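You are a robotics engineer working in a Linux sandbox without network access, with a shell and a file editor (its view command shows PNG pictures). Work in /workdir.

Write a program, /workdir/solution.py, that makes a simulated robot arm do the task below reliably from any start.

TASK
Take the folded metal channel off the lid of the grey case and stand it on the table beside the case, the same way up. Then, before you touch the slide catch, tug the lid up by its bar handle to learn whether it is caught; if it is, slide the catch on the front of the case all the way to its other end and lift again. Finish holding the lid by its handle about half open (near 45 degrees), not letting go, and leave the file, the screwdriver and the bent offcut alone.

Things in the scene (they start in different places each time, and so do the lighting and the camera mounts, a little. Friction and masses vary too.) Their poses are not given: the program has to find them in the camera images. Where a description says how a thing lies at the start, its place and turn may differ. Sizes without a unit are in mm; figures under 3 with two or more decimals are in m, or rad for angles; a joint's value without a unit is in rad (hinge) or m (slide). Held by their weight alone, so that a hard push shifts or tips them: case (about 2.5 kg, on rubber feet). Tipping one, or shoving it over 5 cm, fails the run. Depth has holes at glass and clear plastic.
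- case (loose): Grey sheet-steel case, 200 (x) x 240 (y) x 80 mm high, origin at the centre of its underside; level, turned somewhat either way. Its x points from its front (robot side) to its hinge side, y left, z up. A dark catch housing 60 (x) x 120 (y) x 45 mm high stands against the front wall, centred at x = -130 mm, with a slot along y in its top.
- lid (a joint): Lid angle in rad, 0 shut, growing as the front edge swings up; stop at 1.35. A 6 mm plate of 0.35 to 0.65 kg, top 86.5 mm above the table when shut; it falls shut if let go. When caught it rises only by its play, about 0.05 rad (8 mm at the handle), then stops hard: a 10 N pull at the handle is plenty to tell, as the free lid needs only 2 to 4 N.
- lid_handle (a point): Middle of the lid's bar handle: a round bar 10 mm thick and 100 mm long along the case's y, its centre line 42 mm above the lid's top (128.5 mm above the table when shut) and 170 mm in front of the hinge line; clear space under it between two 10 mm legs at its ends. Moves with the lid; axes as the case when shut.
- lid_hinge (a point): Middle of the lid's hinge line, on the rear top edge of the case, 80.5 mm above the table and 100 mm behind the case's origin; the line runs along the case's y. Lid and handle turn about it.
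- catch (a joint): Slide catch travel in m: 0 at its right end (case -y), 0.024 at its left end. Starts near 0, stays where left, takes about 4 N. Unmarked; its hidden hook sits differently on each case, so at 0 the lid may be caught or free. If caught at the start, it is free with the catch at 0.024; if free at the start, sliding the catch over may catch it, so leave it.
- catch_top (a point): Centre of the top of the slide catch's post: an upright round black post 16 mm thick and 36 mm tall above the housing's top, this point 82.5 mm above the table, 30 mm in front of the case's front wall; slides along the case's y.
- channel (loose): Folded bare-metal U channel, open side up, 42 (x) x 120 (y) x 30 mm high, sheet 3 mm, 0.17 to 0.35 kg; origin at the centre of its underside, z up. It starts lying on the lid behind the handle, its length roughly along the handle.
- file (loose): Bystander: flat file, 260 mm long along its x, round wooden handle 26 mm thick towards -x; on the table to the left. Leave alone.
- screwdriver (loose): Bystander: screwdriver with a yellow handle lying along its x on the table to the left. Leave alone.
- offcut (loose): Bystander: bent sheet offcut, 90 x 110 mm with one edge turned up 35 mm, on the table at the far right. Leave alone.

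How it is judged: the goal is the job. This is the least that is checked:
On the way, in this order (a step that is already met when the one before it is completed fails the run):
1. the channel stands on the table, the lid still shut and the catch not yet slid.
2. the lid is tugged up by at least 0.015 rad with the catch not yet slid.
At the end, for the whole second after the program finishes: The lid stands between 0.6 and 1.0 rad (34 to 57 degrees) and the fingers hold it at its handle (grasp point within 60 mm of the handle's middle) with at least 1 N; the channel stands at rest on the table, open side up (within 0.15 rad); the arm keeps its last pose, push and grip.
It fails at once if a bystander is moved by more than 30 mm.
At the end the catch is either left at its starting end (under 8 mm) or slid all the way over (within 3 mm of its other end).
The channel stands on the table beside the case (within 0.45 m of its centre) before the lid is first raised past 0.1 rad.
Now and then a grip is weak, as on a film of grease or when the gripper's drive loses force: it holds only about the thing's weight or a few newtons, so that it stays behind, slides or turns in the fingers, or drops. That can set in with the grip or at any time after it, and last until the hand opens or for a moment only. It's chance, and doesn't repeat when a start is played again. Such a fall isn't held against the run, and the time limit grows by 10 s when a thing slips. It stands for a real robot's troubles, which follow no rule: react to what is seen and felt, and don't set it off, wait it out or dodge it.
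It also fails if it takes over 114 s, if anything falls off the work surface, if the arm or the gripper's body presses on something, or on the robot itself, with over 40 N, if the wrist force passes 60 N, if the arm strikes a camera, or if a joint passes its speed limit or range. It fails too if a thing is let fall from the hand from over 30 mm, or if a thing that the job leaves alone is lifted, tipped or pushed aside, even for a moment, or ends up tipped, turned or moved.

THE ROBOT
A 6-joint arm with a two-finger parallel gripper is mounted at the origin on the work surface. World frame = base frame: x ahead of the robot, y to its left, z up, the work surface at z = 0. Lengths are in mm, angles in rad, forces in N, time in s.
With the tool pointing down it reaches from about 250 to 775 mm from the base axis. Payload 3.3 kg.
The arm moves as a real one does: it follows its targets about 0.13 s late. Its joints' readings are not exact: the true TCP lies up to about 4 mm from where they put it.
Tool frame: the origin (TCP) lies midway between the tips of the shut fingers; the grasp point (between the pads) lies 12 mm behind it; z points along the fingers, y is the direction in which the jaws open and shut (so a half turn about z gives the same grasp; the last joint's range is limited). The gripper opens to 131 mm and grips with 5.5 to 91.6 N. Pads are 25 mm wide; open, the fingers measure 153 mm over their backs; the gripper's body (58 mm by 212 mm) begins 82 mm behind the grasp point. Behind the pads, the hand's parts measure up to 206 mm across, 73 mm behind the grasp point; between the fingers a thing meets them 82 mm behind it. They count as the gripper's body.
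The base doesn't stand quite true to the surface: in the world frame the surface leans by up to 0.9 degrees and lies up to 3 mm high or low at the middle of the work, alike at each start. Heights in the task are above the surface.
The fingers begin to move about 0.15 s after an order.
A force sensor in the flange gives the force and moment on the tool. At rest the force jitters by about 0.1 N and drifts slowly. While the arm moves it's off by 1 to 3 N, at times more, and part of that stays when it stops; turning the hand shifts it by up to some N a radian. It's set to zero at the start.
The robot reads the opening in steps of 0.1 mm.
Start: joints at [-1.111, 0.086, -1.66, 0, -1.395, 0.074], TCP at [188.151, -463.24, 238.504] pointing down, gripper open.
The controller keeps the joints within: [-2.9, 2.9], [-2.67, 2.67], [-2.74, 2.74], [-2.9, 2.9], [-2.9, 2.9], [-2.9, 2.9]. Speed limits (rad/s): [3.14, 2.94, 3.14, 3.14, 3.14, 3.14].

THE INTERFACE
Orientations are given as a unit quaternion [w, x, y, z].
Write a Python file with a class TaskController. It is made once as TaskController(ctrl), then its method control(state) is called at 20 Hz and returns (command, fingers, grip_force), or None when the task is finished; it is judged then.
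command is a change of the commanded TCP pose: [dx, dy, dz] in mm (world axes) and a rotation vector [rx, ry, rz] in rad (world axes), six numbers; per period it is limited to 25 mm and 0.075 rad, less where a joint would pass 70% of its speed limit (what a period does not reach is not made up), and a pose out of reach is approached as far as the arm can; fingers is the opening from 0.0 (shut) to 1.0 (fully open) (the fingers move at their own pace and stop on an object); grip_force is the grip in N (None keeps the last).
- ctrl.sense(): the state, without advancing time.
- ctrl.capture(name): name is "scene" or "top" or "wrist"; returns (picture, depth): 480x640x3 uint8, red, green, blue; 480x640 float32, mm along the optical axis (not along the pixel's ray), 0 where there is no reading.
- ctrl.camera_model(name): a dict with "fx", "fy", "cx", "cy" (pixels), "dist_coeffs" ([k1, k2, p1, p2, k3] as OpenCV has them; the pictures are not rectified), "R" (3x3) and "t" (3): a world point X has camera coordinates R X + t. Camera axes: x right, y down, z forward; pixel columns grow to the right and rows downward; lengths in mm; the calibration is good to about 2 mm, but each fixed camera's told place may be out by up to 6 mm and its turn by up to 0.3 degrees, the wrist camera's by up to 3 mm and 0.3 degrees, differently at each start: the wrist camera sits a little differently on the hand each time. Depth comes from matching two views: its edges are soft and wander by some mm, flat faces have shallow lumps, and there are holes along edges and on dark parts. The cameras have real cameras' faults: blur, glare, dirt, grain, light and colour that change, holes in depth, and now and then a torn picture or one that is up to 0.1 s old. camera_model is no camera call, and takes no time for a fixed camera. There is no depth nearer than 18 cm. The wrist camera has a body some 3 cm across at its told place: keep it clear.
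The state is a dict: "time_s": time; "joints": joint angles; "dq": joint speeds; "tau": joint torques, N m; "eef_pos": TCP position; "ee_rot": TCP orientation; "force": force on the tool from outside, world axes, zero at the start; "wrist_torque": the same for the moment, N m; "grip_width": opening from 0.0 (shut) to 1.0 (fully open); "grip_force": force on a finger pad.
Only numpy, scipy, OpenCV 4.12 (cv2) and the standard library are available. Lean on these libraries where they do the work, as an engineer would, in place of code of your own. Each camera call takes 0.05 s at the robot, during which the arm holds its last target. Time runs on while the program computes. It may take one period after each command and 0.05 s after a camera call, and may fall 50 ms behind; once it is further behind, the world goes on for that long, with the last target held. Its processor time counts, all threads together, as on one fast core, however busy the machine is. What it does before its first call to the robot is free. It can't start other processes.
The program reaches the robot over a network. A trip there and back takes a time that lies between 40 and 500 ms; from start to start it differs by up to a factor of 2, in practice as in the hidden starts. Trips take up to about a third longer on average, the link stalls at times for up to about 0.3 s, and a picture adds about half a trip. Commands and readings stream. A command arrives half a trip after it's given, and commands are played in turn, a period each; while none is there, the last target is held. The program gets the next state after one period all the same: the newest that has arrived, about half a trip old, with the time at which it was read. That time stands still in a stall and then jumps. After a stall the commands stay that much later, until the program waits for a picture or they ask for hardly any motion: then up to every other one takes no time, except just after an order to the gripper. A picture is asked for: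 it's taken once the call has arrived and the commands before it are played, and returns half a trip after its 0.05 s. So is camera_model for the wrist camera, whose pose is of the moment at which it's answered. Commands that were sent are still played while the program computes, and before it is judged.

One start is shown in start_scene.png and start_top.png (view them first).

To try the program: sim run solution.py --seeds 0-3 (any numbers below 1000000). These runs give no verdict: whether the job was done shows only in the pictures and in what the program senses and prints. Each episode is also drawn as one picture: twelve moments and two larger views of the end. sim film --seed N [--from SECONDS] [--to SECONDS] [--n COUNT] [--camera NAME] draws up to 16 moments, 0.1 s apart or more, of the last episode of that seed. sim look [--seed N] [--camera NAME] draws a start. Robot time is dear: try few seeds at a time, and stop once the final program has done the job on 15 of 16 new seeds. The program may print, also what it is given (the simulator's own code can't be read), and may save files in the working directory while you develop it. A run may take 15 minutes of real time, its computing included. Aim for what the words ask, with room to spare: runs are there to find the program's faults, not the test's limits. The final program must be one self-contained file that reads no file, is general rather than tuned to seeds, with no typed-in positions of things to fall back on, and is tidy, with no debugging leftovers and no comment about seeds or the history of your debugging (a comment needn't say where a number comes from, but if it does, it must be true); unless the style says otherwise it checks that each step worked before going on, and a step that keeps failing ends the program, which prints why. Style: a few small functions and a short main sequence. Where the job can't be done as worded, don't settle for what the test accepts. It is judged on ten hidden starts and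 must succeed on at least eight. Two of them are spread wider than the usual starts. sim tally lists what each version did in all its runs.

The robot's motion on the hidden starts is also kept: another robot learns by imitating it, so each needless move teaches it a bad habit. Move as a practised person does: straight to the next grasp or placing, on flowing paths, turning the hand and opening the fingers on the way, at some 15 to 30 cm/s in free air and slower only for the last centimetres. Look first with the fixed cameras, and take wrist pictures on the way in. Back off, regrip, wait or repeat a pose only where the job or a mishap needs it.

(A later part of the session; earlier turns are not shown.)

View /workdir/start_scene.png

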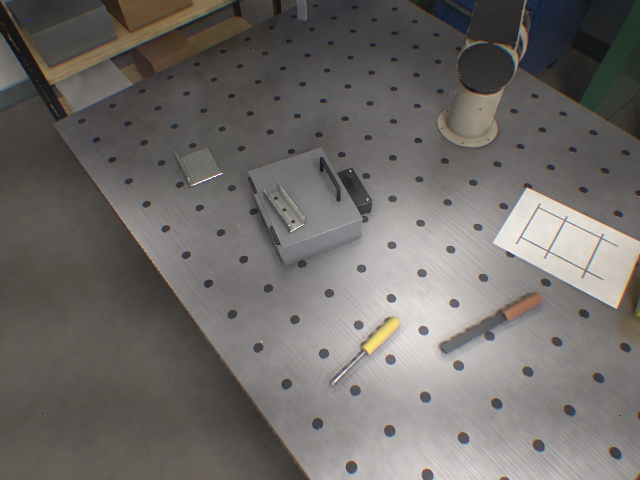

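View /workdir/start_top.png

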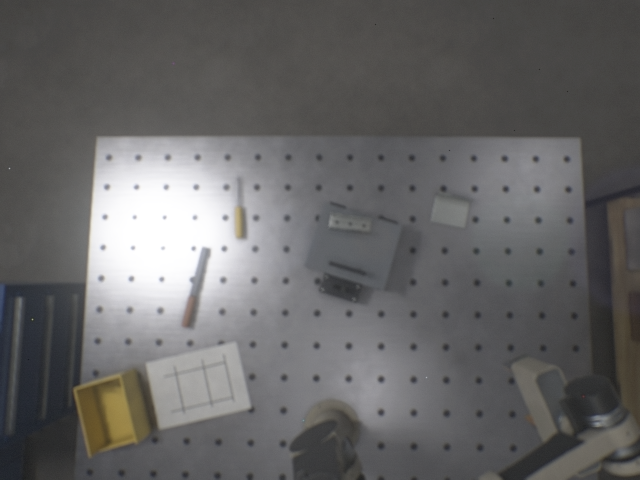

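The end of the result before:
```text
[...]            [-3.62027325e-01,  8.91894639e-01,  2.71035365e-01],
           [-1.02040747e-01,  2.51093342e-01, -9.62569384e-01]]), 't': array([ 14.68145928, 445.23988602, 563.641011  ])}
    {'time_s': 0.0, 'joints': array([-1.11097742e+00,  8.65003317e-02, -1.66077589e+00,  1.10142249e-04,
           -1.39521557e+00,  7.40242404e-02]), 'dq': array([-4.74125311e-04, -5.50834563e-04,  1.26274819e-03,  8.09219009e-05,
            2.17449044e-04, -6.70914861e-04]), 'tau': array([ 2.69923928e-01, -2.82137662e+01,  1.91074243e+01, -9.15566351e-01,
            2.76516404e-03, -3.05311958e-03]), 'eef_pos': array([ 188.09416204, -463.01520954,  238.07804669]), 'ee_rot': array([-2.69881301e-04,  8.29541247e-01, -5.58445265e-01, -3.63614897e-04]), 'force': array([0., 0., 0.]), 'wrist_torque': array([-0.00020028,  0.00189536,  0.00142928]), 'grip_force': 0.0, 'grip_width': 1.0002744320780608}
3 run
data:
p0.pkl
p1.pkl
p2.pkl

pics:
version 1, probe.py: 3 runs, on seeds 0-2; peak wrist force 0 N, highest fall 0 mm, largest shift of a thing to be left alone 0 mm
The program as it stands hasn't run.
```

```bash
cd /workdir; cat > viz.py <<'E'
import pickle,numpy as np,cv2
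from scipy.spatial.transform import Rotation as Ro
def cloud(dep,m):
    K=np.array([[m['fx'],0,m['cx']],[0,m['fy'],m['cy']],[0,0,1]])
    u,v=np.meshgrid(np.arange(640.),np.arange(480.))
    r=cv2.undistortPoints(np.stack([u,v],-1).reshape(-1,1,2),K,np.array(m['dist_coeffs'])).reshape(480,640,2)
    P=np.dstack([r,np.ones((480,640))])*dep[...,None]
    return (P-m['t'])@m['R']
def hv(P,dep,lo=-10,hi=140):
    h=cv2.applyColorMap(np.clip((P[...,2]-lo)/(hi-lo)*255,0,255).astype('u1'),cv2.COLORMAP_TURBO);h[dep==0]=0
    return h
if __name__=='__main__':
  rows=[]
  for k in range(3):
    d=pickle.load(open(f'data/p{k}.pkl','rb'));row=[]
    for n in ['scene','top']:
        im,dep,m=d[n];P=cloud(dep,m)
        c=m['R']@np.array([560,-50,50])+m['t'];u=int(c[0]/c[2]*m['fx']+m['cx']);v=int(c[1]/c[2]*m['fy']+m['cy'])
        for a in (im[...,::-1],hv(P,dep)):
            row.append(cv2.resize(a[v-100:v+100,u-100:u+100],(440,440),interpolation=cv2.INTER_NEAREST))
        print(n,-m['R'].T@m['t'])
    rows.append(np.hstack(row))
  cv2.imwrite('v.png',np.vstack(rows))
  im,dep,m=d['wrist'];st=d['state'];R=Ro.from_quat(np.roll(st['ee_rot'],-1)).as_matrix()
  print(R, R.T@(-m['R'].T@m['t']-st['eef_pos']), R.T@m['R'].T)
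  cv2.imwrite('w.png',np.hstack([im[...,::-1],hv(cloud(dep,m),dep,-20,20)]))
E
python3 viz.py
```

View /workdir/v.png

View /workdir/w.png

```text
scene [ 987.41037585  545.68187292 1003.18155229]
top [ 467.85594034   36.23558201 1260.51059189]
scene [ 968.30084152  539.54351231 1017.68601021]
top [ 473.56741822    8.67363428 1234.09582607]
scene [970.56327221 518.08017109 979.30415782]
top [ 456.35433475   19.27353309 1255.3817311 ]
[[ 3.76270820e-01 -9.26509672e-01 -3.12727253e-04]
 [-9.26509293e-01 -3.76270949e-01  8.38483745e-04]
 [-8.94533480e-04 -2.57522607e-05 -9.99999600e-01]] [  81.41218626  -14.61303419 -183.86595236] [[-1.48926590e-04 -9.62811440e-01 -2.70174220e-01]
 [ 9.99999980e-01 -1.79203378e-04  8.73972194e-05]
 [-1.32563175e-04 -2.70174201e-01  9.62811447e-01]]
```

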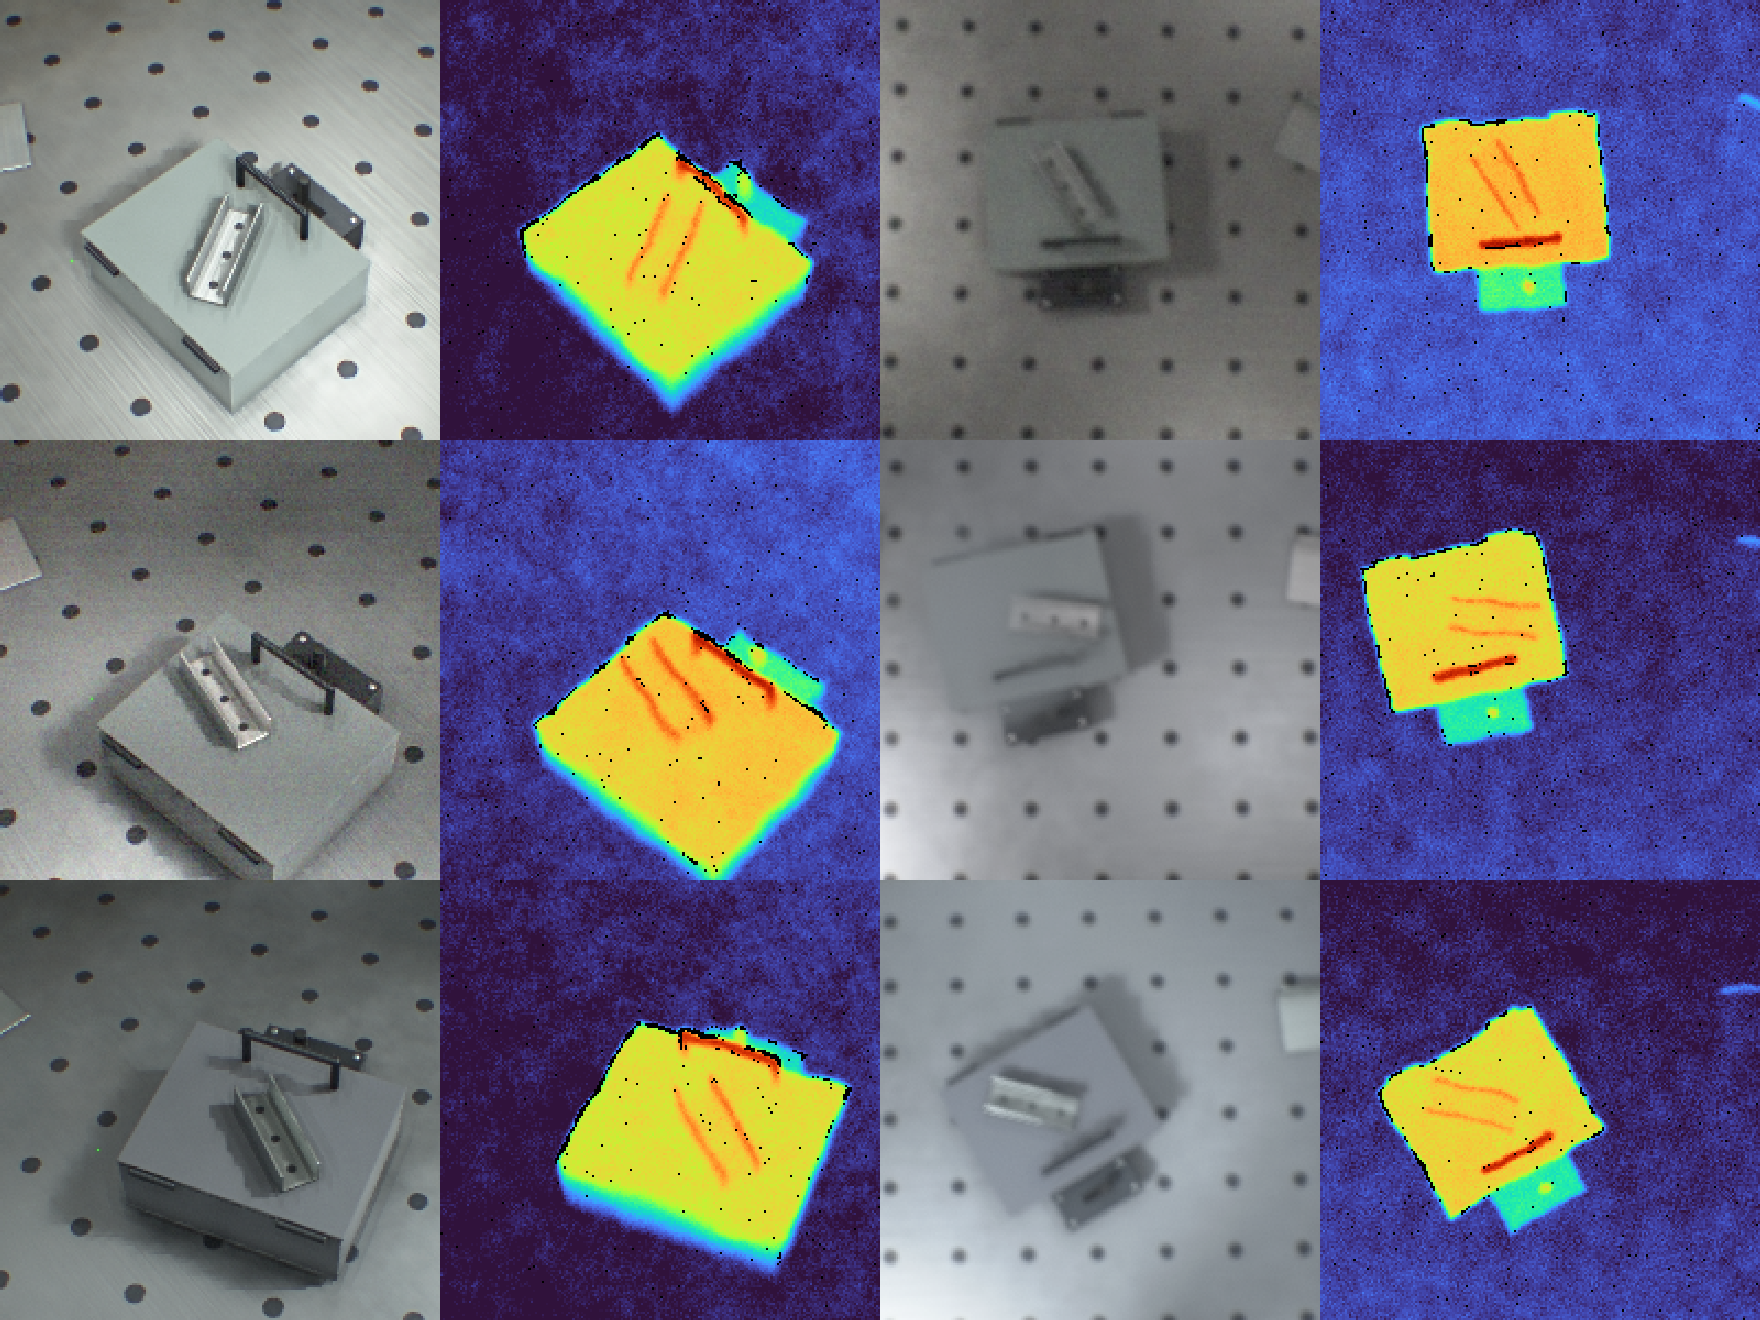

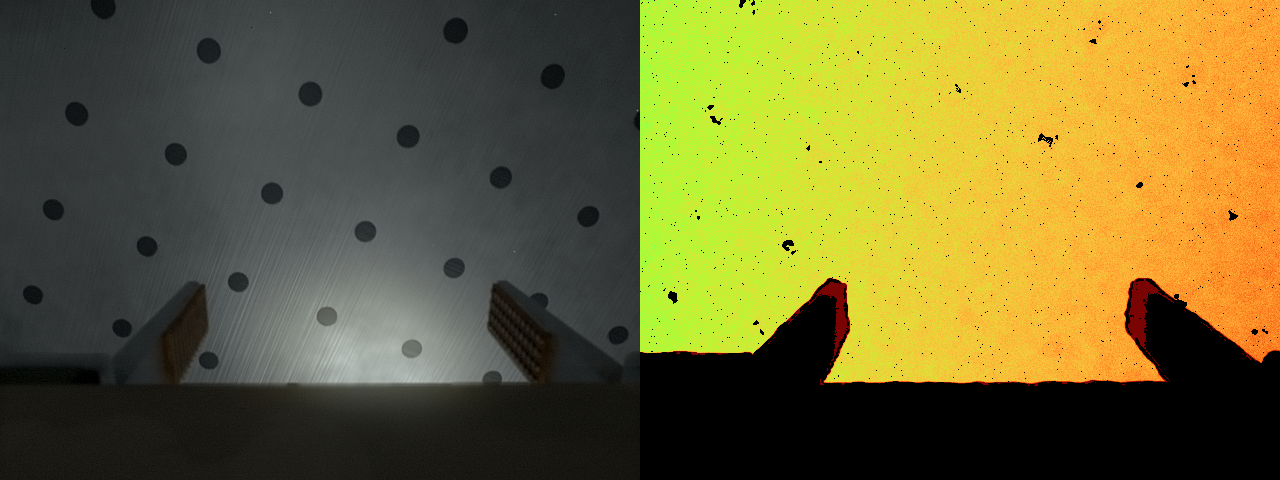

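```bash
cd /workdir; cat > probe2.py <<'E'
import numpy as np, pickle, os, cv2
from scipy.spatial.transform import Rotation as Ro
def cloud(dep,m):
    K=np.array([[m['fx'],0,m['cx']],[0,m['fy'],m['cy']],[0,0,1]])
    v,u=np.nonzero(dep)
    r=cv2.undistortPoints(np.stack([u,v],-1).astype('f4').reshape(-1,1,2),K,np.array(m['dist_coeffs'])).reshape(-1,2)
    return (np.c_[r,np.ones(len(r))]*dep[v,u,None]-m['t'])@m['R']
class TaskController:
    def __init__(s, ctrl):
        s.c=ctrl; s.d={}; s.log=[]; s.g=s.run(); s.st=ctrl.sense(); s.p=s.st['eef_pos'].copy()
        s.R=Ro.from_quat(np.roll(s.st['ee_rot'],-1))
    def control(s,st):
        s.st=st; s.log.append(dict(st,cmd=s.p.copy())); return next(s.g,None)
    def go(s,p,yaw,T,f):
        R1=Ro.from_euler('z',yaw)*Ro.from_euler('x',np.pi); rv=(R1*s.R.inv()).as_rotvec(); dp=p-s.p
        u=np.linspace(0,1,int(T*20)+1); u=u*u*(3-2*u)
        for du in np.diff(u):
            s.p=s.p+dp*du
            yield np.r_[dp*du,rv*du],f,20
        s.R=R1
    def snap(s,k,n):
        a=s.c.sense(); im=s.c.capture(n); b=s.c.sense(); m=s.c.camera_model(n); s.d[k]=im+(m,); s.d[k+'_st']=(a,b,s.c.sense())
    def run(s):
        s.snap('top','top'); s.snap('scene','scene')
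        P=cloud(*s.d['top'][1:]); P=P[(P[:,0]>300)&(P[:,0]<850)&(abs(P[:,1])<300)&(P[:,2]>70)&(P[:,2]<100)]
        c=np.median(P,0); print(c)
        yield from s.go(np.r_[c[:2],230],-1.57,2.6,0.5)
        for i in range(3): yield np.zeros(6),0.5,20
        s.snap('w1','wrist')
        yield from s.go(np.r_[c[:2],180],-1.57,0.6,0.0)
        for i in range(12): yield np.zeros(6),0.0,20
        s.snap('w2','wrist'); s.snap('s2','scene')
        s.d['log']=s.log
        pickle.dump(s.d,open(f'/workdir/data/q{len(os.listdir("/workdir/data"))}.pkl','wb'))
E
sim run probe2.py --seeds 3-5; ls data pics
cat > v2.py <<'E'
from viz import *
import glob
rows=[]
for f in sorted(glob.glob('data/q*')):
    d=pickle.load(open(f,'rb'));im,dep,m=d['w1']
    rows.append(np.hstack([im[...,::-1],hv(cloud(dep,m),dep,30,140),d['s2'][0][...,::-1]]))
    for st in d['w1_st']:
        R=Ro.from_quat(np.roll(st['ee_rot'],-1)).as_matrix();print(st['time_s'],st['eef_pos'],R.T@(-m['R'].T@m['t']-st['eef_pos']))
cv2.imwrite('v.png',np.vstack(rows))
np.set_printoptions(precision=2,suppress=True,linewidth=160)
for l in d['log'][::2]: print(round(l['time_s'],2),l['cmd'],l['eef_pos'],l['force'],round(l['grip_width']*131,1),l['grip_force'])
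E
python3 v2.py
```

View /workdir/v.png

```text
seed 3: ran (7.07 s, 0.05 s of it while the program computed)
  peaks (forces smoothed over 0.04 s; joint_speed as a share of its limit): {'wrist_N': 1.11, 'joint_speed': 0.25}
  printed:
    [ 549.83869599 -156.55662329   83.86744041]
seed 4: ran (7.14 s, 0.05 s of it while the program computed)
  peaks (forces smoothed over 0.04 s; joint_speed as a share of its limit): {'wrist_N': 0.94, 'joint_speed': 0.33}
  printed:
    [632.25644736  45.31207729  80.61997771]
seed 5: ran (6.93 s, 0.05 s of it while the program computed)
  peaks (forces smoothed over 0.04 s; joint_speed as a share of its limit): {'wrist_N': 1.22, 'joint_speed': 0.31}
  printed:
    [610.85172213 -16.84574498  80.6416231 ]
seed 3 drawn, picture: /workdir/pics/film_6_3.png
seed 4 drawn, picture: /workdir/pics/film_6_4.png
seed 5 drawn, picture: /workdir/pics/film_6_5.png
3 run
data:
p0.pkl
p1.pkl
p2.pkl
q3.pkl
q4.pkl
q5.pkl

pics:
film_6_3.png
film_6_4.png
film_6_5.png
3.2917 [ 545.49549135 -159.75602066  231.07294803] [  78.69037984  -18.72688272 -183.39882987]
3.5917 [ 549.52616343 -156.83017055  230.50885744] [  81.49611325  -14.75901544 -184.00761225]
3.75 [ 549.6994874  -156.96432177  230.62396384] [  81.41436984  -14.60902866 -183.86752967]
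3.2417 [605.4475988  -21.7670128  231.42309547] [  76.98793639  -19.79576615 -183.23140775]
3.5417 [610.37419198 -17.13634138 230.60208105] [  81.50695454  -14.86018417 -184.10225053]
3.6833 [610.67662506 -17.35733405 230.78987723] [  81.41757227  -14.60965161 -183.85218466]
3.3 [625.45253814  38.58506901 231.70575646] [  75.12751035  -21.31046428 -182.99947171]
3.6167 [631.69682198  45.02977099 230.78352179] [  81.48939009  -14.97258603 -183.97019415]
3.7917 [632.09776599  44.84468135 230.8324614 ] [  81.42005464  -14.59530605 -183.86830168]
0.0 [ 188.09 -463.02  238.07] [ 188.09 -463.02  238.07] [0. 0. 0.] 131.0 0.0
0.64 [ 190.01 -460.82  238.04] [ 188.09 -463.04  238.1 ] [ 0.05  0.03 -0.  ] 131.0 0.0
0.74 [ 195.57 -454.46  237.94] [ 188.07 -463.01  238.08] [0.09 0.   0.19] 131.0 0.0
0.85 [ 204.47 -444.28  237.78] [ 188.11 -463.01  238.14] [-0.44  0.22 -0.25] 131.0 0.0
0.96 [ 216.39 -430.63  237.56] [ 190.6  -460.92  238.89] [-0.13 -0.73 -0.81] 118.3 0.0
1.05 [ 231.05 -413.86  237.29] [ 195.81 -454.42  238.67] [-0.13  0.39  0.6 ] 98.2 0.0
1.13 [ 248.14 -394.3   236.98] [ 202.98 -445.46  238.35] [-0.12  0.52  0.01] 78.8 0.0
1.25 [ 267.34 -372.32  236.63] [ 216.28 -429.94  238.22] [ 0.02 -0.09 -0.07] 66.7 0.0
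1.36 [ 288.37 -348.26  236.25] [ 231.44 -412.92  238.09] [ 0.63  0.58 -0.69] 65.6 0.0
1.43 [ 310.91 -322.46  235.84] [ 243.83 -398.83  237.88] [ 1.36  0.35 -0.05] 65.5 0.0
1.56 [ 334.66 -295.27  235.41] [ 267.34 -372.01  237.56] [ 0.02 -1.46 -0.86] 65.5 0.0
1.66 [ 359.33 -267.05  234.96] [ 288.28 -348.16  237.29] [-1.18  0.09  0.72] 65.5 0.0
1.75 [ 384.6  -238.12  234.5 ] [ 308.81 -324.77  237.01] [ 0.88 -1.42 -0.54] 65.5 0.0
1.86 [ 410.17 -208.86  234.04] [ 334.37 -295.62  236.63] [1.6  1.09 0.67] 65.5 0.0
1.96 [ 435.75 -179.59  233.57] [ 358.08 -267.11  236.42] [-0.76  0.09  1.24] 65.5 0.0
2.05 [ 461.02 -150.66  233.11] [ 379.35 -240.48  235.7 ] [-0.39  1.84  0.95] 65.5 0.0
2.16 [ 485.68 -122.44  232.66] [ 405.45 -210.61  235.47] [-1.85  0.59  0.68] 65.5 0.0
2.23 [509.44 -95.25 232.23] [ 424.23 -189.35  235.27] [-0.39  0.96 -0.19] 65.5 0.0
2.34 [531.98 -69.45 231.82] [ 451.48 -158.36  234.88] [-0.49  0.95 -0.24] 65.5 0.0
2.45 [553.01 -45.39 231.44] [ 478.64 -127.93  234.49] [-0.07  0.62  0.92] 65.5 0.0
2.54 [572.21 -23.41 231.09] [ 501.42 -102.99  234.17] [-1.51  0.66  0.42] 65.5 0.0
2.66 [589.3   -3.86 230.78] [528.88 -72.75 233.8 ] [-0.05  0.97  1.1 ] 65.5 0.0
2.76 [603.95  12.92 230.51] [549.89 -48.46 233.44] [-1.08  1.37  1.37] 65.5 0.0
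2.85 [615.88  26.57 230.3 ] [567.69 -28.   233.11] [-0.02  1.95 -0.29] 65.5 0.0
2.95 [624.78  36.75 230.14] [585.13  -7.95 232.79] [-0.41  3.72  0.5 ] 65.5 0.0
3.05 [630.34  43.11 230.03] [600.19   9.44 232.44] [-0.33  1.49 -1.71] 65.5 0.0
3.15 [632.26  45.31 230.  ] [612.59  23.72 232.11] [-0.09  2.11  0.79] 65.5 0.0
3.26 [632.26  45.31 230.  ] [622.65  35.3  231.81] [ 0.84  1.54 -0.62] 65.5 0.0
3.83 [632.26  45.31 229.02] [632.15  44.82 230.76] [-0.46  1.83  0.28] 65.5 0.0
3.92 [632.26  45.31 222.19] [632.21  44.83 230.58] [-0.63  1.8   0.  ] 65.5 0.0
3.97 [632.26  45.31 211.19] [632.23  44.81 230.52] [-0.46  1.45 -0.03] 65.5 0.0
3.97 [632.26  45.31 198.81] [632.23  44.81 230.52] [-0.46  1.45 -0.03] 65.5 0.0
4.25 [632.26  45.31 187.81] [632.68  45.23 229.23] [-0.25  1.4   0.04] 42.1 0.0
4.34 [632.26  45.31 180.98] [632.84  45.24 227.85] [-0.41  1.43  0.46] 21.1 0.0
4.42 [632.26  45.31 180.  ] [633.2   45.31 223.37] [0.15 1.28 1.44] 4.7 0.0
4.55 [632.26  45.31 180.  ] [632.57  45.25 209.56] [-0.37  2.4  -0.64] 0.5 0.0
4.64 [632.26  45.31 180.  ] [631.97  45.16 197.88] [ 0.11  1.07 -0.47] 0.5 0.0
4.72 [632.26  45.31 180.  ] [631.68  45.11 188.84] [ 0.21  1.33 -0.56] 0.5 0.0
4.84 [632.26  45.31 180.  ] [631.54  45.1  181.51] [-0.27  1.9   0.16] 0.5 0.0
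4.94 [632.26  45.31 180.  ] [632.    45.14 180.43] [-0.37  1.82  0.4 ] 0.5 0.0
```

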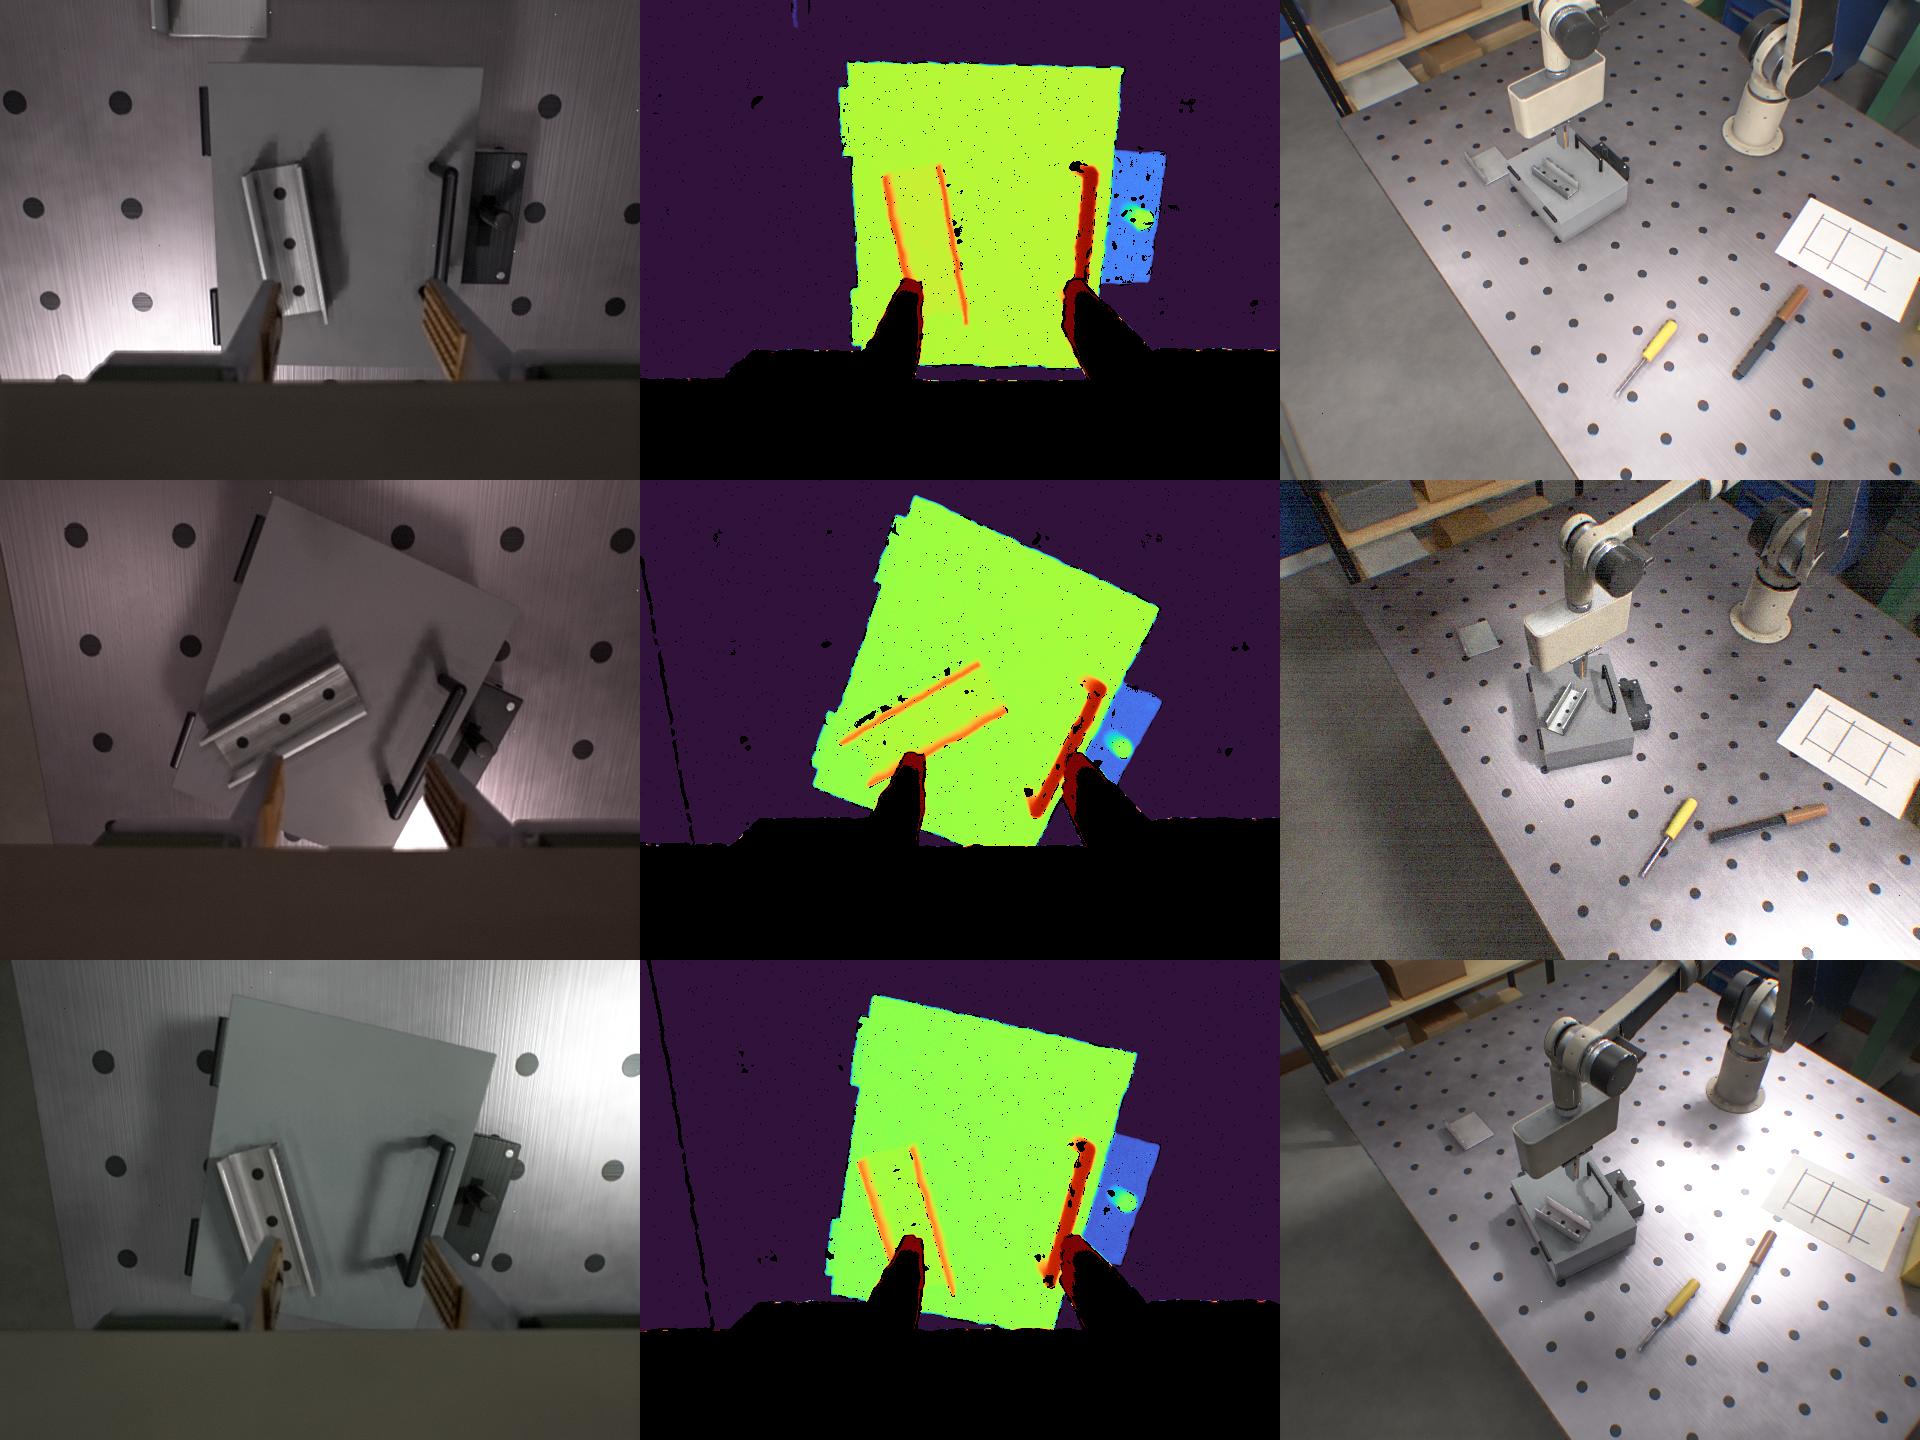

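```bash
cd /workdir; python3 -c "import matplotlib" ; cat > v3.py <<'E'
from viz import *
import glob
np.set_printoptions(precision=2,suppress=True,linewidth=160)
rows=[]
def plot(P,a,b,ra,rb,s=5):
    im=np.zeros((int((rb[1]-rb[0])*s),int((ra[1]-ra[0])*s),3),'u1')
    for g in range(-200,200,10):
        cv2.line(im,(int((g-ra[0])*s),0),(int((g-ra[0])*s),999),(90,0,0) if g else (0,0,200));cv2.line(im,(0,int((g-rb[0])*s)),(2999,int((g-rb[0])*s)),(90,0,0) if g else (0,0,200))
    u=((P[:,a]-ra[0])*s).astype(int);v=((P[:,b]-rb[0])*s).astype(int);k=(u>=0)&(v>=0)&(u<im.shape[1])&(v<im.shape[0]);im[v[k],u[k]]=255
    return im
for f in sorted(glob.glob('data/*')):
    d=pickle.load(open(f,'rb'))
    for key in (['wrist'] if 'wrist' in d else ['w1','w2']):
        im,dep,m=d[key]; st=d['state'] if key=='wrist' else d[key+'_st'][2]
        R=Ro.from_quat(np.roll(st['ee_rot'],-1)).as_matrix()
        P=(cloud(dep,m)[dep>0]-st['eef_pos'])@R
        P=P[(P[:,2]<15)&(abs(P[:,0])<40)]
        print(f,key,st['grip_width']*131,len(P))
        if key!='w2': rows.append(np.hstack([plot(P,1,2,(-85,85),(-40,10)),plot(P,0,2,(-25,25),(-40,10)),plot(P,1,0,(-85,85),(-25,25))]))
cv2.imwrite('v.png',np.vstack(rows))
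d=pickle.load(open('data/q3.pkl','rb'))
cv2.imwrite('w.png',np.hstack([d['w2'][0][...,::-1],cv2.resize(d['s2'][0][60:220,200:360,::-1],(480,480),interpolation=cv2.INTER_CUBIC)]))
E
python3 v3.py
```

View /workdir/v.png

View /workdir/w.png

```text
data/p0.pkl wrist 131.03595060222597 1788
data/p1.pkl wrist 131.03595060222597 1837
data/p2.pkl wrist 131.03595060222597 1795
data/q3.pkl w1 65.51797530111298 1061
data/q3.pkl w2 0.47135234029577683 480
data/q4.pkl w1 65.51797530111298 1168
data/q4.pkl w2 0.47135234029577683 580
data/q5.pkl w1 65.51797530111298 1221
data/q5.pkl w2 0.47135234029577683 568
Traceback (most recent call last):
  File "<string>", line 1, in <module>
    import matplotlib
ModuleNotFoundError: No module named 'matplotlib'
```

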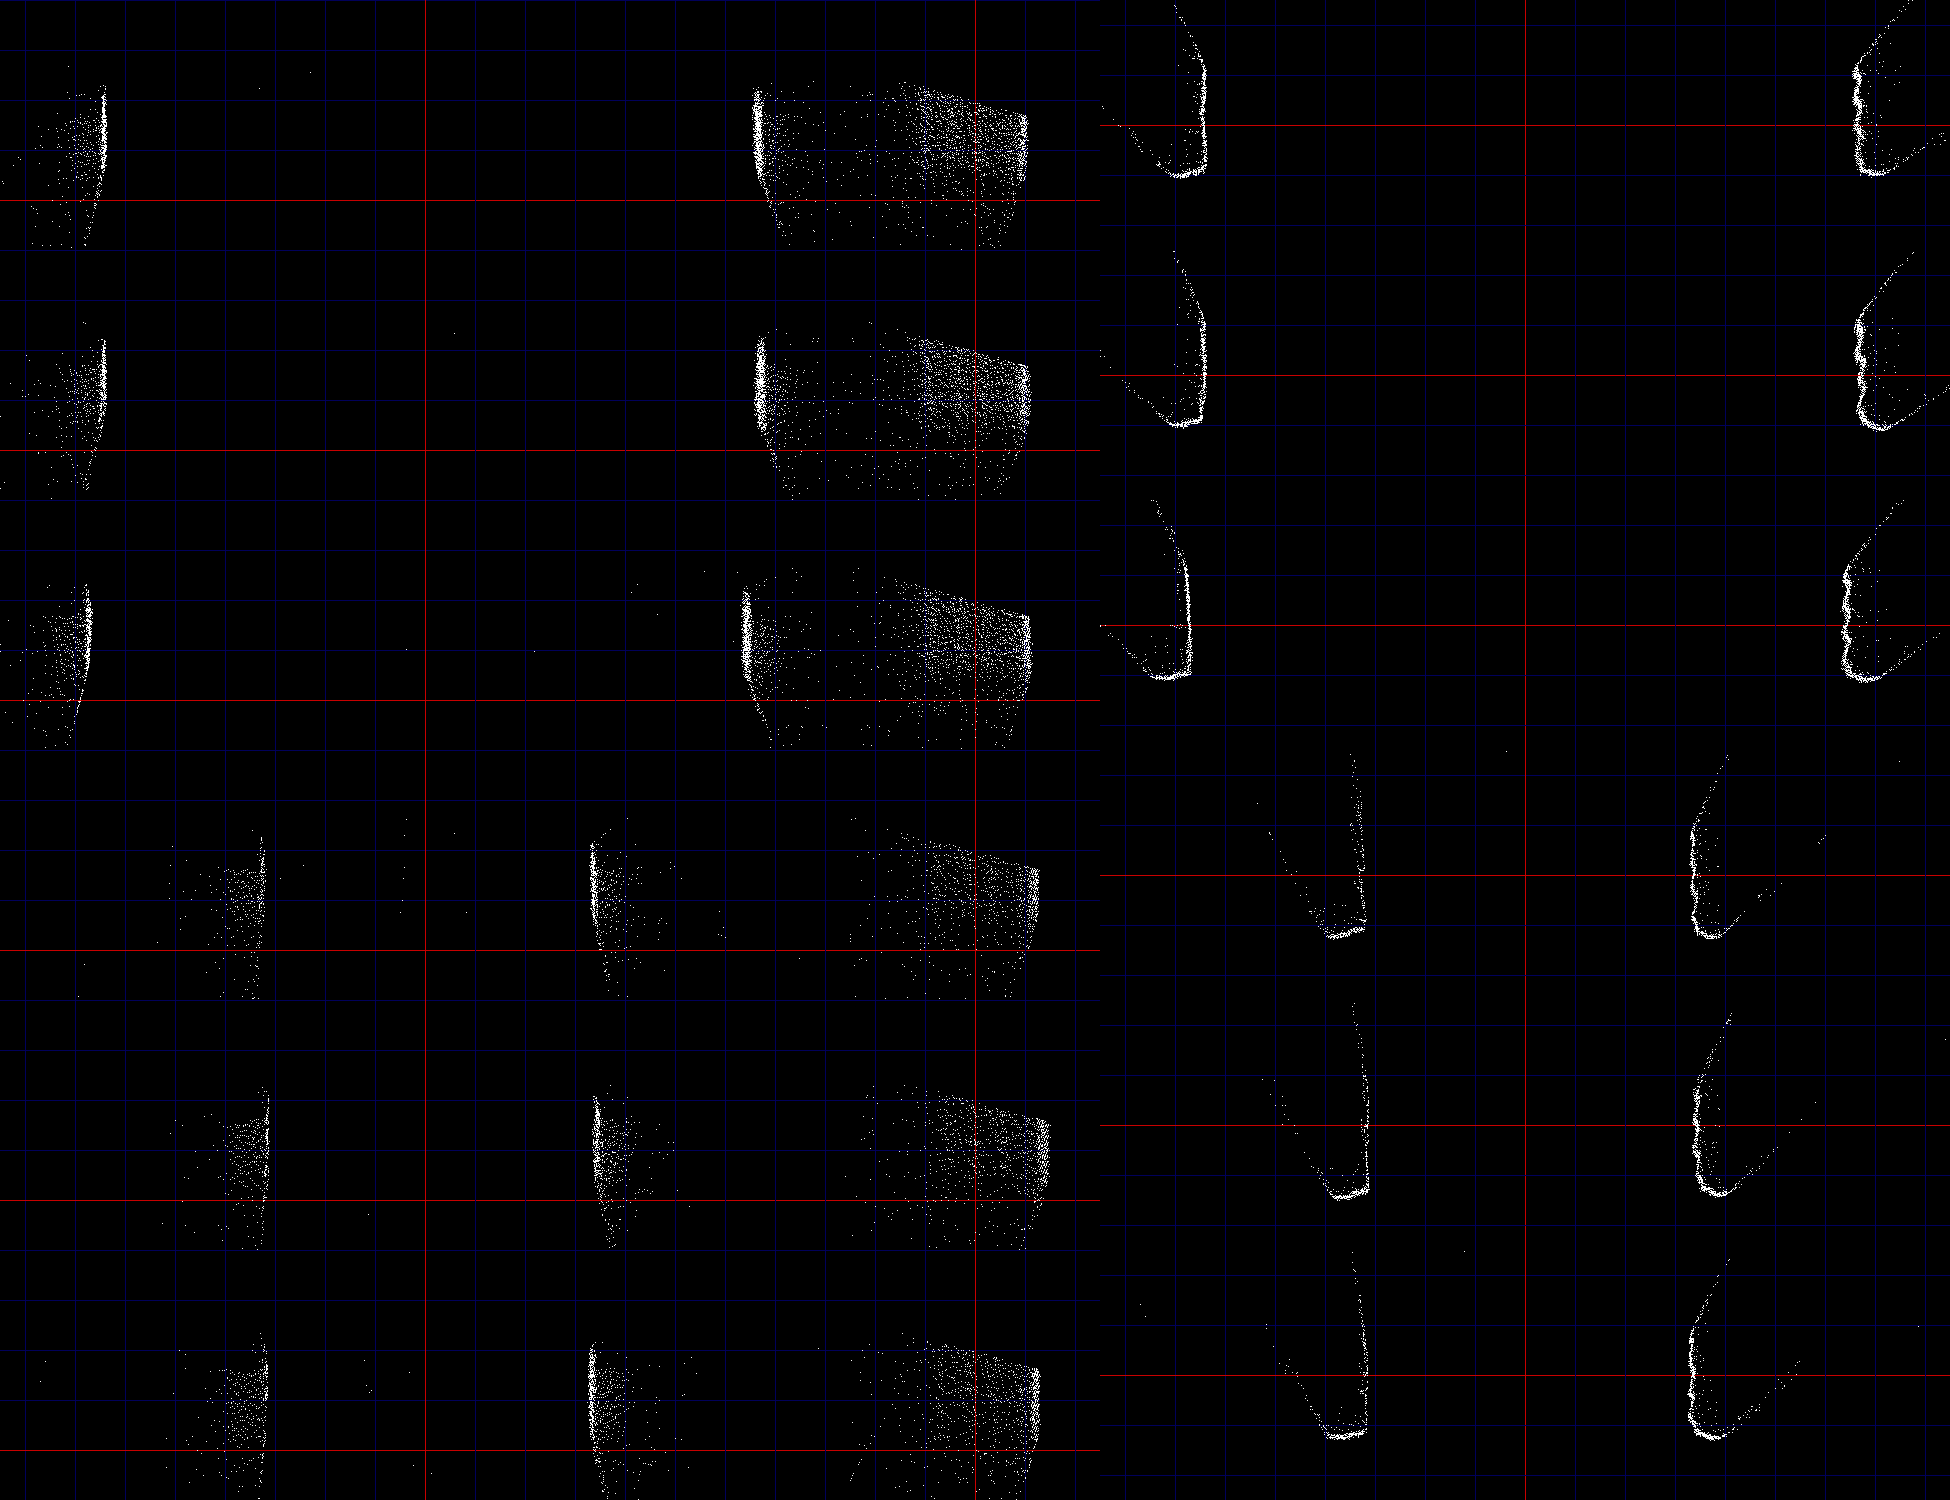

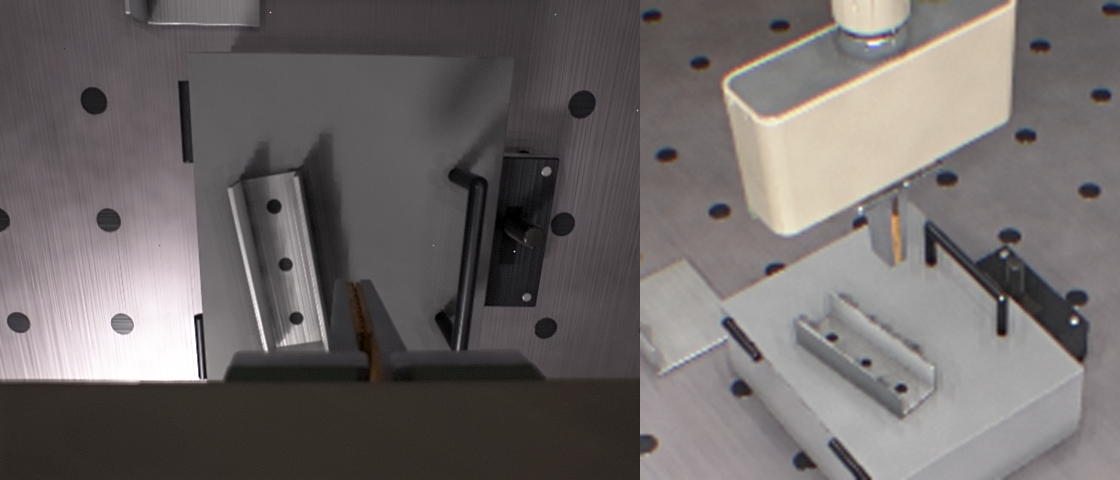

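```bash
cd /workdir; cat > part1.py <<'E'
"""Clear the channel off the case, tug the lid, free the catch if need be, hold the lid half open.

Lengths are in mm, angles in rad, forces in N. Motions are generators that yield one command a period.
"""
from collections import deque
from dataclasses import dataclass

import cv2
import numpy as np
from scipy import ndimage
from scipy.optimize import least_squares
from scipy.spatial import cKDTree
from scipy.spatial.transform import Rotation

# The case, in its own frame.
CASE_HALF = np.array([100.0, 120.0])
LID_TOP = 86.5
HINGE = np.array([100.0, 0.0, 80.5])
HANDLE = np.array([-70.0, 0.0, 128.5])
BAR_THICKNESS = 10.0
POST_X, POST_TOP, POST_RADIUS = -130.0, 82.5, 8.0
CATCH_TRAVEL = 24.0
# The channel.
CHANNEL_WIDTH, CHANNEL_LENGTH, CHANNEL_HEIGHT, SHEET = 42.0, 120.0, 30.0, 3.0
# The robot.
PERIOD = 0.05
FULL_OPENING = 131.0
PAD_HALF_WIDTH = 12.5
UP = np.array([0.0, 0.0, 1.0])


class Failure(Exception):
    """A step did not work; the message says why."""


@dataclass
class Frame:
    """An origin and three axes (columns) in the world."""
    origin: np.ndarray
    axes: np.ndarray

    @property
    def yaw(self):
        return np.arctan2(self.axes[1, 0], self.axes[0, 0])

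    def world(self, points):
        return np.asarray(points) @ self.axes.T + self.origin

    def local(self, points):
        return (np.asarray(points) - self.origin) @ self.axes

    def child(self, position, yaw):
        return Frame(self.world(position), self.axes @ Rotation.from_euler("z", yaw).as_matrix())


def tool_frame(state):
    return Frame(np.array(state["eef_pos"]), Rotation.from_quat(np.roll(state["ee_rot"], -1)).as_matrix())


def camera_frame(model):
    return Frame(-model["R"].T @ model["t"], model["R"].T)


# ---------------------------------------------------------------- seeing

def depth_points(depth, model, stride=1):
    """The depth picture as points in the camera's frame."""
    rows, cols = np.array(np.nonzero(depth[::stride, ::stride])) * stride
    matrix = np.array([[model["fx"], 0, model["cx"]], [0, model["fy"], model["cy"]], [0, 0, 1]])
    pixels = np.column_stack([cols, rows]).astype(np.float32)[:, None]
    rays = cv2.undistortPoints(pixels, matrix, np.asarray(model["dist_coeffs"], float))[:, 0]
    return np.column_stack([rays, np.ones(len(rays))]) * depth[rows, cols, None]


def mount_error(points, opening):
    """How far the pads seem to lie from their true place, given points in the tool frame."""
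    pads = points[(points[:, 2] < -5) & (np.abs(points[:, 0]) < 20)]
    faces = [pads[(np.abs(pads[:, 1] - side * opening / 2) < 6) & (np.abs(pads[:, 0]) < 7), 1] for side in (-1, 1)]
    if min(map(len, faces)) < 20:
        return np.zeros(3)
    across = np.percentile(pads[:, 0], 95) - PAD_HALF_WIDTH
    return np.clip([across, np.mean([np.median(face) for face in faces]), 0.0], -4, 4)


def fit_level(points, height, band):
    """The frame whose plane z = height runs through the nearly level face at about that height."""
    points = points[np.abs(points[:, 2] - height) < band]
    if len(points) < 300:
        raise Failure("no level face in view")
    points = points[::len(points) // 3000 + 1]
    design = np.column_stack([points[:, :2], np.ones(len(points))])
    keep = np.ones(len(points), bool)
    for _ in range(4):
        plane = np.linalg.lstsq(design[keep], points[keep, 2], rcond=None)[0]
        misfit = np.abs(design @ plane - points[:, 2])
        keep = misfit <= 3 * np.median(misfit)
    axes = Rotation.from_rotvec([plane[1], -plane[0], 0]).as_matrix()
    return Frame(UP * (plane[2] - height), axes)


def blobs(xy, cell, gap):
    """Label points by the patch they lie in, bridging small gaps. Also returns the patch picture and its corner."""
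    corner = xy.min(0) - 2 * gap
    cells = np.round((xy - corner) / cell).astype(int)
    reach = int(gap / cell) | 1
    grid = np.zeros(cells.max(0) + 2 * reach, np.uint8)
    grid[tuple(cells.T)] = 1
    grid = cv2.morphologyEx(grid, cv2.MORPH_CLOSE, np.ones((reach, reach), np.uint8))
    picture = ndimage.label(grid, np.ones((3, 3)))[0]
    return picture[tuple(cells.T)], picture, corner


def turned(xy, pose):
    """Points in the plane as seen from the pose (x, y, yaw)."""
    c, s = np.cos(pose[2]), np.sin(pose[2])
    return (xy - pose[:2]) @ np.array([[c, -s], [s, c]])


def on_handle(local, margin):
    return (np.abs(local[:, 0] - HANDLE[0]) < margin) & (np.abs(local[:, 1]) < 50 + margin)


def find_case(points, table, cell):
    """Fit the outline of the shut lid; the handle tells which side is the front."""
    local = table.local(points)
    lid = local[np.abs(local[:, 2] - LID_TOP) < 8, :2]
    if len(lid) < 1000:
        raise Failure("the lid is not in view")
    labels, picture, corner = blobs(lid, cell, 7 * cell)
    patch = (picture == np.bincount(labels).argmax()).astype(np.uint8)
    contour = max(cv2.findContours(patch, cv2.RETR_EXTERNAL, cv2.CHAIN_APPROX_NONE)[0], key=len)
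    outline = contour[:, 0, ::-1] * cell + corner
    outline = outline[::len(outline) // 400 + 1]
    centre, _, angle = cv2.minAreaRect(outline.astype(np.float32))
    bar = local[np.abs(local[:, 2] - HANDLE[2]) < 10]

    def bar_points(pose):
        return on_handle(turned(bar[:, :2], pose), 20).sum()

    def misfit(pose):
        return (np.abs(turned(outline, pose)) - CASE_HALF).max(1) - pose[3]

    yaws = np.radians(angle) + np.arange(4) * np.pi / 2
    guess = max(([*centre, yaw, 0.0] for yaw in yaws if np.cos(yaw) > 0), key=bar_points)
    pose = least_squares(misfit, guess, loss="cauchy", f_scale=cell, x_scale=[1, 1, 0.01, 1]).x
    if np.mean(np.abs(misfit(pose)) < 1.5 + cell) < 0.4 or abs(pose[3]) > 5 or bar_points(pose) < 10:
        raise Failure("nothing in view has the case's outline")
    return table.child([*pose[:2], 0.0], pose[2])


def find_post(points, case):
    """The y of the catch's post in the case's frame, or None if it is hidden."""
    x, y, z = case.local(points).T
    top = (np.abs(x - POST_X) < 14) & (np.abs(y) < 35) & (np.abs(z - POST_TOP + 2) < 6)
    return np.percentile(y[top], [5, 95]).mean() if top.sum() > 60 else None


def find_channel(points, case, floor):
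    """Fit the two walls of the channel that stands at the height floor; its frame has y along its length."""
    local = case.local(points)
    rise = local[:, 2] - floor
    near = (np.abs(local[:, :2]) < CASE_HALF + 40).all(1) & ~on_handle(local, 14)
    walls = local[near & (rise > 7) & (rise < CHANNEL_HEIGHT + 5)]
    if len(walls) < 30:
        raise Failure("the channel is not in view")
    labels = blobs(walls[:, :2], 3.0, 45.0)[0]
    walls = walls[labels == np.bincount(labels).argmax()]
    walls = walls[walls[:, 2] >= np.median(walls[:, 2]), :2]
    walls = walls[::len(walls) // 400 + 1]

    def misfit(pose):
        across, along = np.abs(turned(walls, pose)).T
        return np.hypot(across - (CHANNEL_WIDTH - SHEET) / 2, np.maximum(along - CHANNEL_LENGTH / 2, 0))

    centre = np.mean(np.percentile(walls, [3, 97], axis=0), 0)
    guess = min(([*centre, yaw] for yaw in np.arange(-1.57, 1.57, 0.05)), key=lambda pose: misfit(pose).mean())
    pose = least_squares(misfit, guess, loss="soft_l1", x_scale=[1, 1, 0.02]).x
    fits = misfit(pose) < 4
    across, along = turned(walls[fits], pose).T
    if fits.mean() < 0.6 or min(np.mean(across > 0), np.mean(across < 0)) < 0.08 or np.ptp(along) < 80:
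        raise Failure("nothing in view has the shape of the upright channel")
    middle = np.percentile(along, [1, 99]).mean()
    return case.child([*pose[:2], floor], pose[2]).child([0.0, middle, 0.0], 0.0)
E
cat > t1.py <<'E'
from part1 import *
import pickle,glob,time
np.set_printoptions(precision=1,suppress=True,linewidth=160)
for f in sorted(glob.glob('data/[pq]*')):
    d=pickle.load(open(f,'rb'));print(f)
    for k in ['top','scene','w1','w2']:
        if k not in d: continue
        t0=time.process_time()
        im,dep,m=d[k];P=camera_frame(m).world(depth_points(dep,m,1))
        if k[0]=='w':
            st=d[k+'_st'][2];T=tool_frame(st);L=T.local(P);e=mount_error(L,st['grip_width']*131);print('   mount',e);P=T.world(L[L[:,2]>30]-e)
        P=P[(P[:,0]>250)&(np.hypot(P[:,0],P[:,1])<900)&(abs(P[:,1])<600)]
        try:
            tb=fit_level(P,0,20);c=find_case(P,tb,1. if k[0]=='w' else 3.)
            L=c.local(P);lid=L[(abs(L[:,:2])<90).all(1)];bar=L[on_handle(L,12)&(L[:,2]>126)&(abs(L[:,1])<40)]
            print(' ',k,c.origin,np.degrees(c.yaw).round(1),'tilt',np.degrees(c.axes[:2,2])*10,'lid',np.median(lid[:,2]).round(1),'bar',np.percentile(bar[:,0],[5,50,95]) if len(bar) else 0,'post',find_post(P,c))
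            ch=find_channel(P,c,np.median(lid[:,2]));print('       ch',c.local(ch.origin),np.degrees(ch.yaw-c.yaw).round(1),round(time.process_time()-t0,2))
        except Failure as e: print(k,e)
E
python3 t1.py
```

```text
data/p0.pkl
  top [597.5 -10.2   2.4] 4.9 tilt [6.1 0.4] lid 87.5 bar [-73.9 -71.3 -68.5] post None
       ch [11.4 14.  87.5] -63.7 0.21
  scene [592.   -4.3  -7.8] 5.3 tilt [ 7.4 -2.3] lid 87.5 bar [-76.6 -72.  -68.7] post None
       ch [ 3.9 11.  87.5] -63.6 0.22
data/p1.pkl
  top [613.5  58.1  -4.5] 12.0 tilt [ 8.5 -0. ] lid 87.9 bar [-72.8 -69.8 -67.1] post None
       ch [ -7.1 -40.1  87.9] -17.8 0.22
  scene [603.3  58.   -1. ] 13.0 tilt [10.5 -1.6] lid 88.1 bar [-74.8 -71.7 -69.5] post None
scene nothing in view has the shape of the upright channel
data/p2.pkl
  top [548.6  22.9  -4.3] 28.9 tilt [ 8.8 -2.3] lid 87.7 bar [-74.6 -72.3 -70.1] post None
       ch [17.1 17.3 87.7] -42.9 0.19
  scene [556.   16.   -7.6] 29.2 tilt [ 7.3 -1. ] lid 87.9 bar [-75.7 -72.8 -69.7] post None
       ch [10.7 17.4 87.9] -44.1 0.22
data/q3.pkl
  top [ 548.1 -157.8   -3.1] -0.8 tilt [8.5 2.5] lid 87.7 bar [-75.5 -73.4 -70.4] post None
       ch [39.7  9.8 87.7] 10.4 0.22
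  scene [ 551.8 -149.    -1.1] -0.4 tilt [6.8 1.7] lid 87.7 bar [-75.7 -72.9 -69.4] post None
       ch [36.   5.8 87.7] 9.1 0.22
   mount [-0.1  0.6  0. ]
  w1 [ 549.  -155.     1.6] -1.2 tilt [5.1 0.8] lid 86.9 bar [-74.5 -69.6 -66.8] post -10.34039407739742
       ch [38.6  9.3 86.9] 10.8 0.35
   mount [0. 0. 0.]
w2 nothing in view has the case's outline
data/q4.pkl
  top [609.3 -15.9  -6.4] -23.0 tilt [7.8 0.3] lid 87.6 bar [-69.1 -67.1 -64.7] post None
       ch [32.5 26.8 87.6] -37.2 0.23
  scene [613.6 -18.2  -2.5] -21.4 tilt [9.5 1.7] lid 88.3 bar [-75.9 -72.6 -71. ] post None
       ch [29.  23.  88.3] -37.4 0.23
   mount [1.9 1.4 0. ]
  w1 [615.6 -18.4  -2.2] -23.0 tilt [7.  1.1] lid 86.9 bar [-75.2 -70.4 -67.9] post -12.416150861308024
       ch [30.8 25.8 86.9] -37.2 0.33
   mount [0. 0. 0.]
w2 nothing in view has the case's outline
data/q5.pkl
  top [631.3  46.1  -6.3] -12.0 tilt [8.6 0.6] lid 87.6 bar [-73.  -70.2 -67.9] post None
       ch [41.4 36.7 87.6] 26.2 0.22
  scene [632.8  47.8  -1. ] -11.8 tilt [9.6 0.2] lid 87.4 bar [-76.2 -72.5 -70.3] post None
       ch [39.1 38.4 87.4] 26.8 0.21
   mount [0.1 0.8 0. ]
  w1 [638.6  43.3  -4. ] -12.1 tilt [6.3 0.2] lid 87.0 bar [-74.3 -69.5 -66.8] post -10.79402465848766
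       ch [40.  36.8 87. ] 26.4 0.38
   mount [0. 0. 0.]
w2 nothing in view has the case's outline
```

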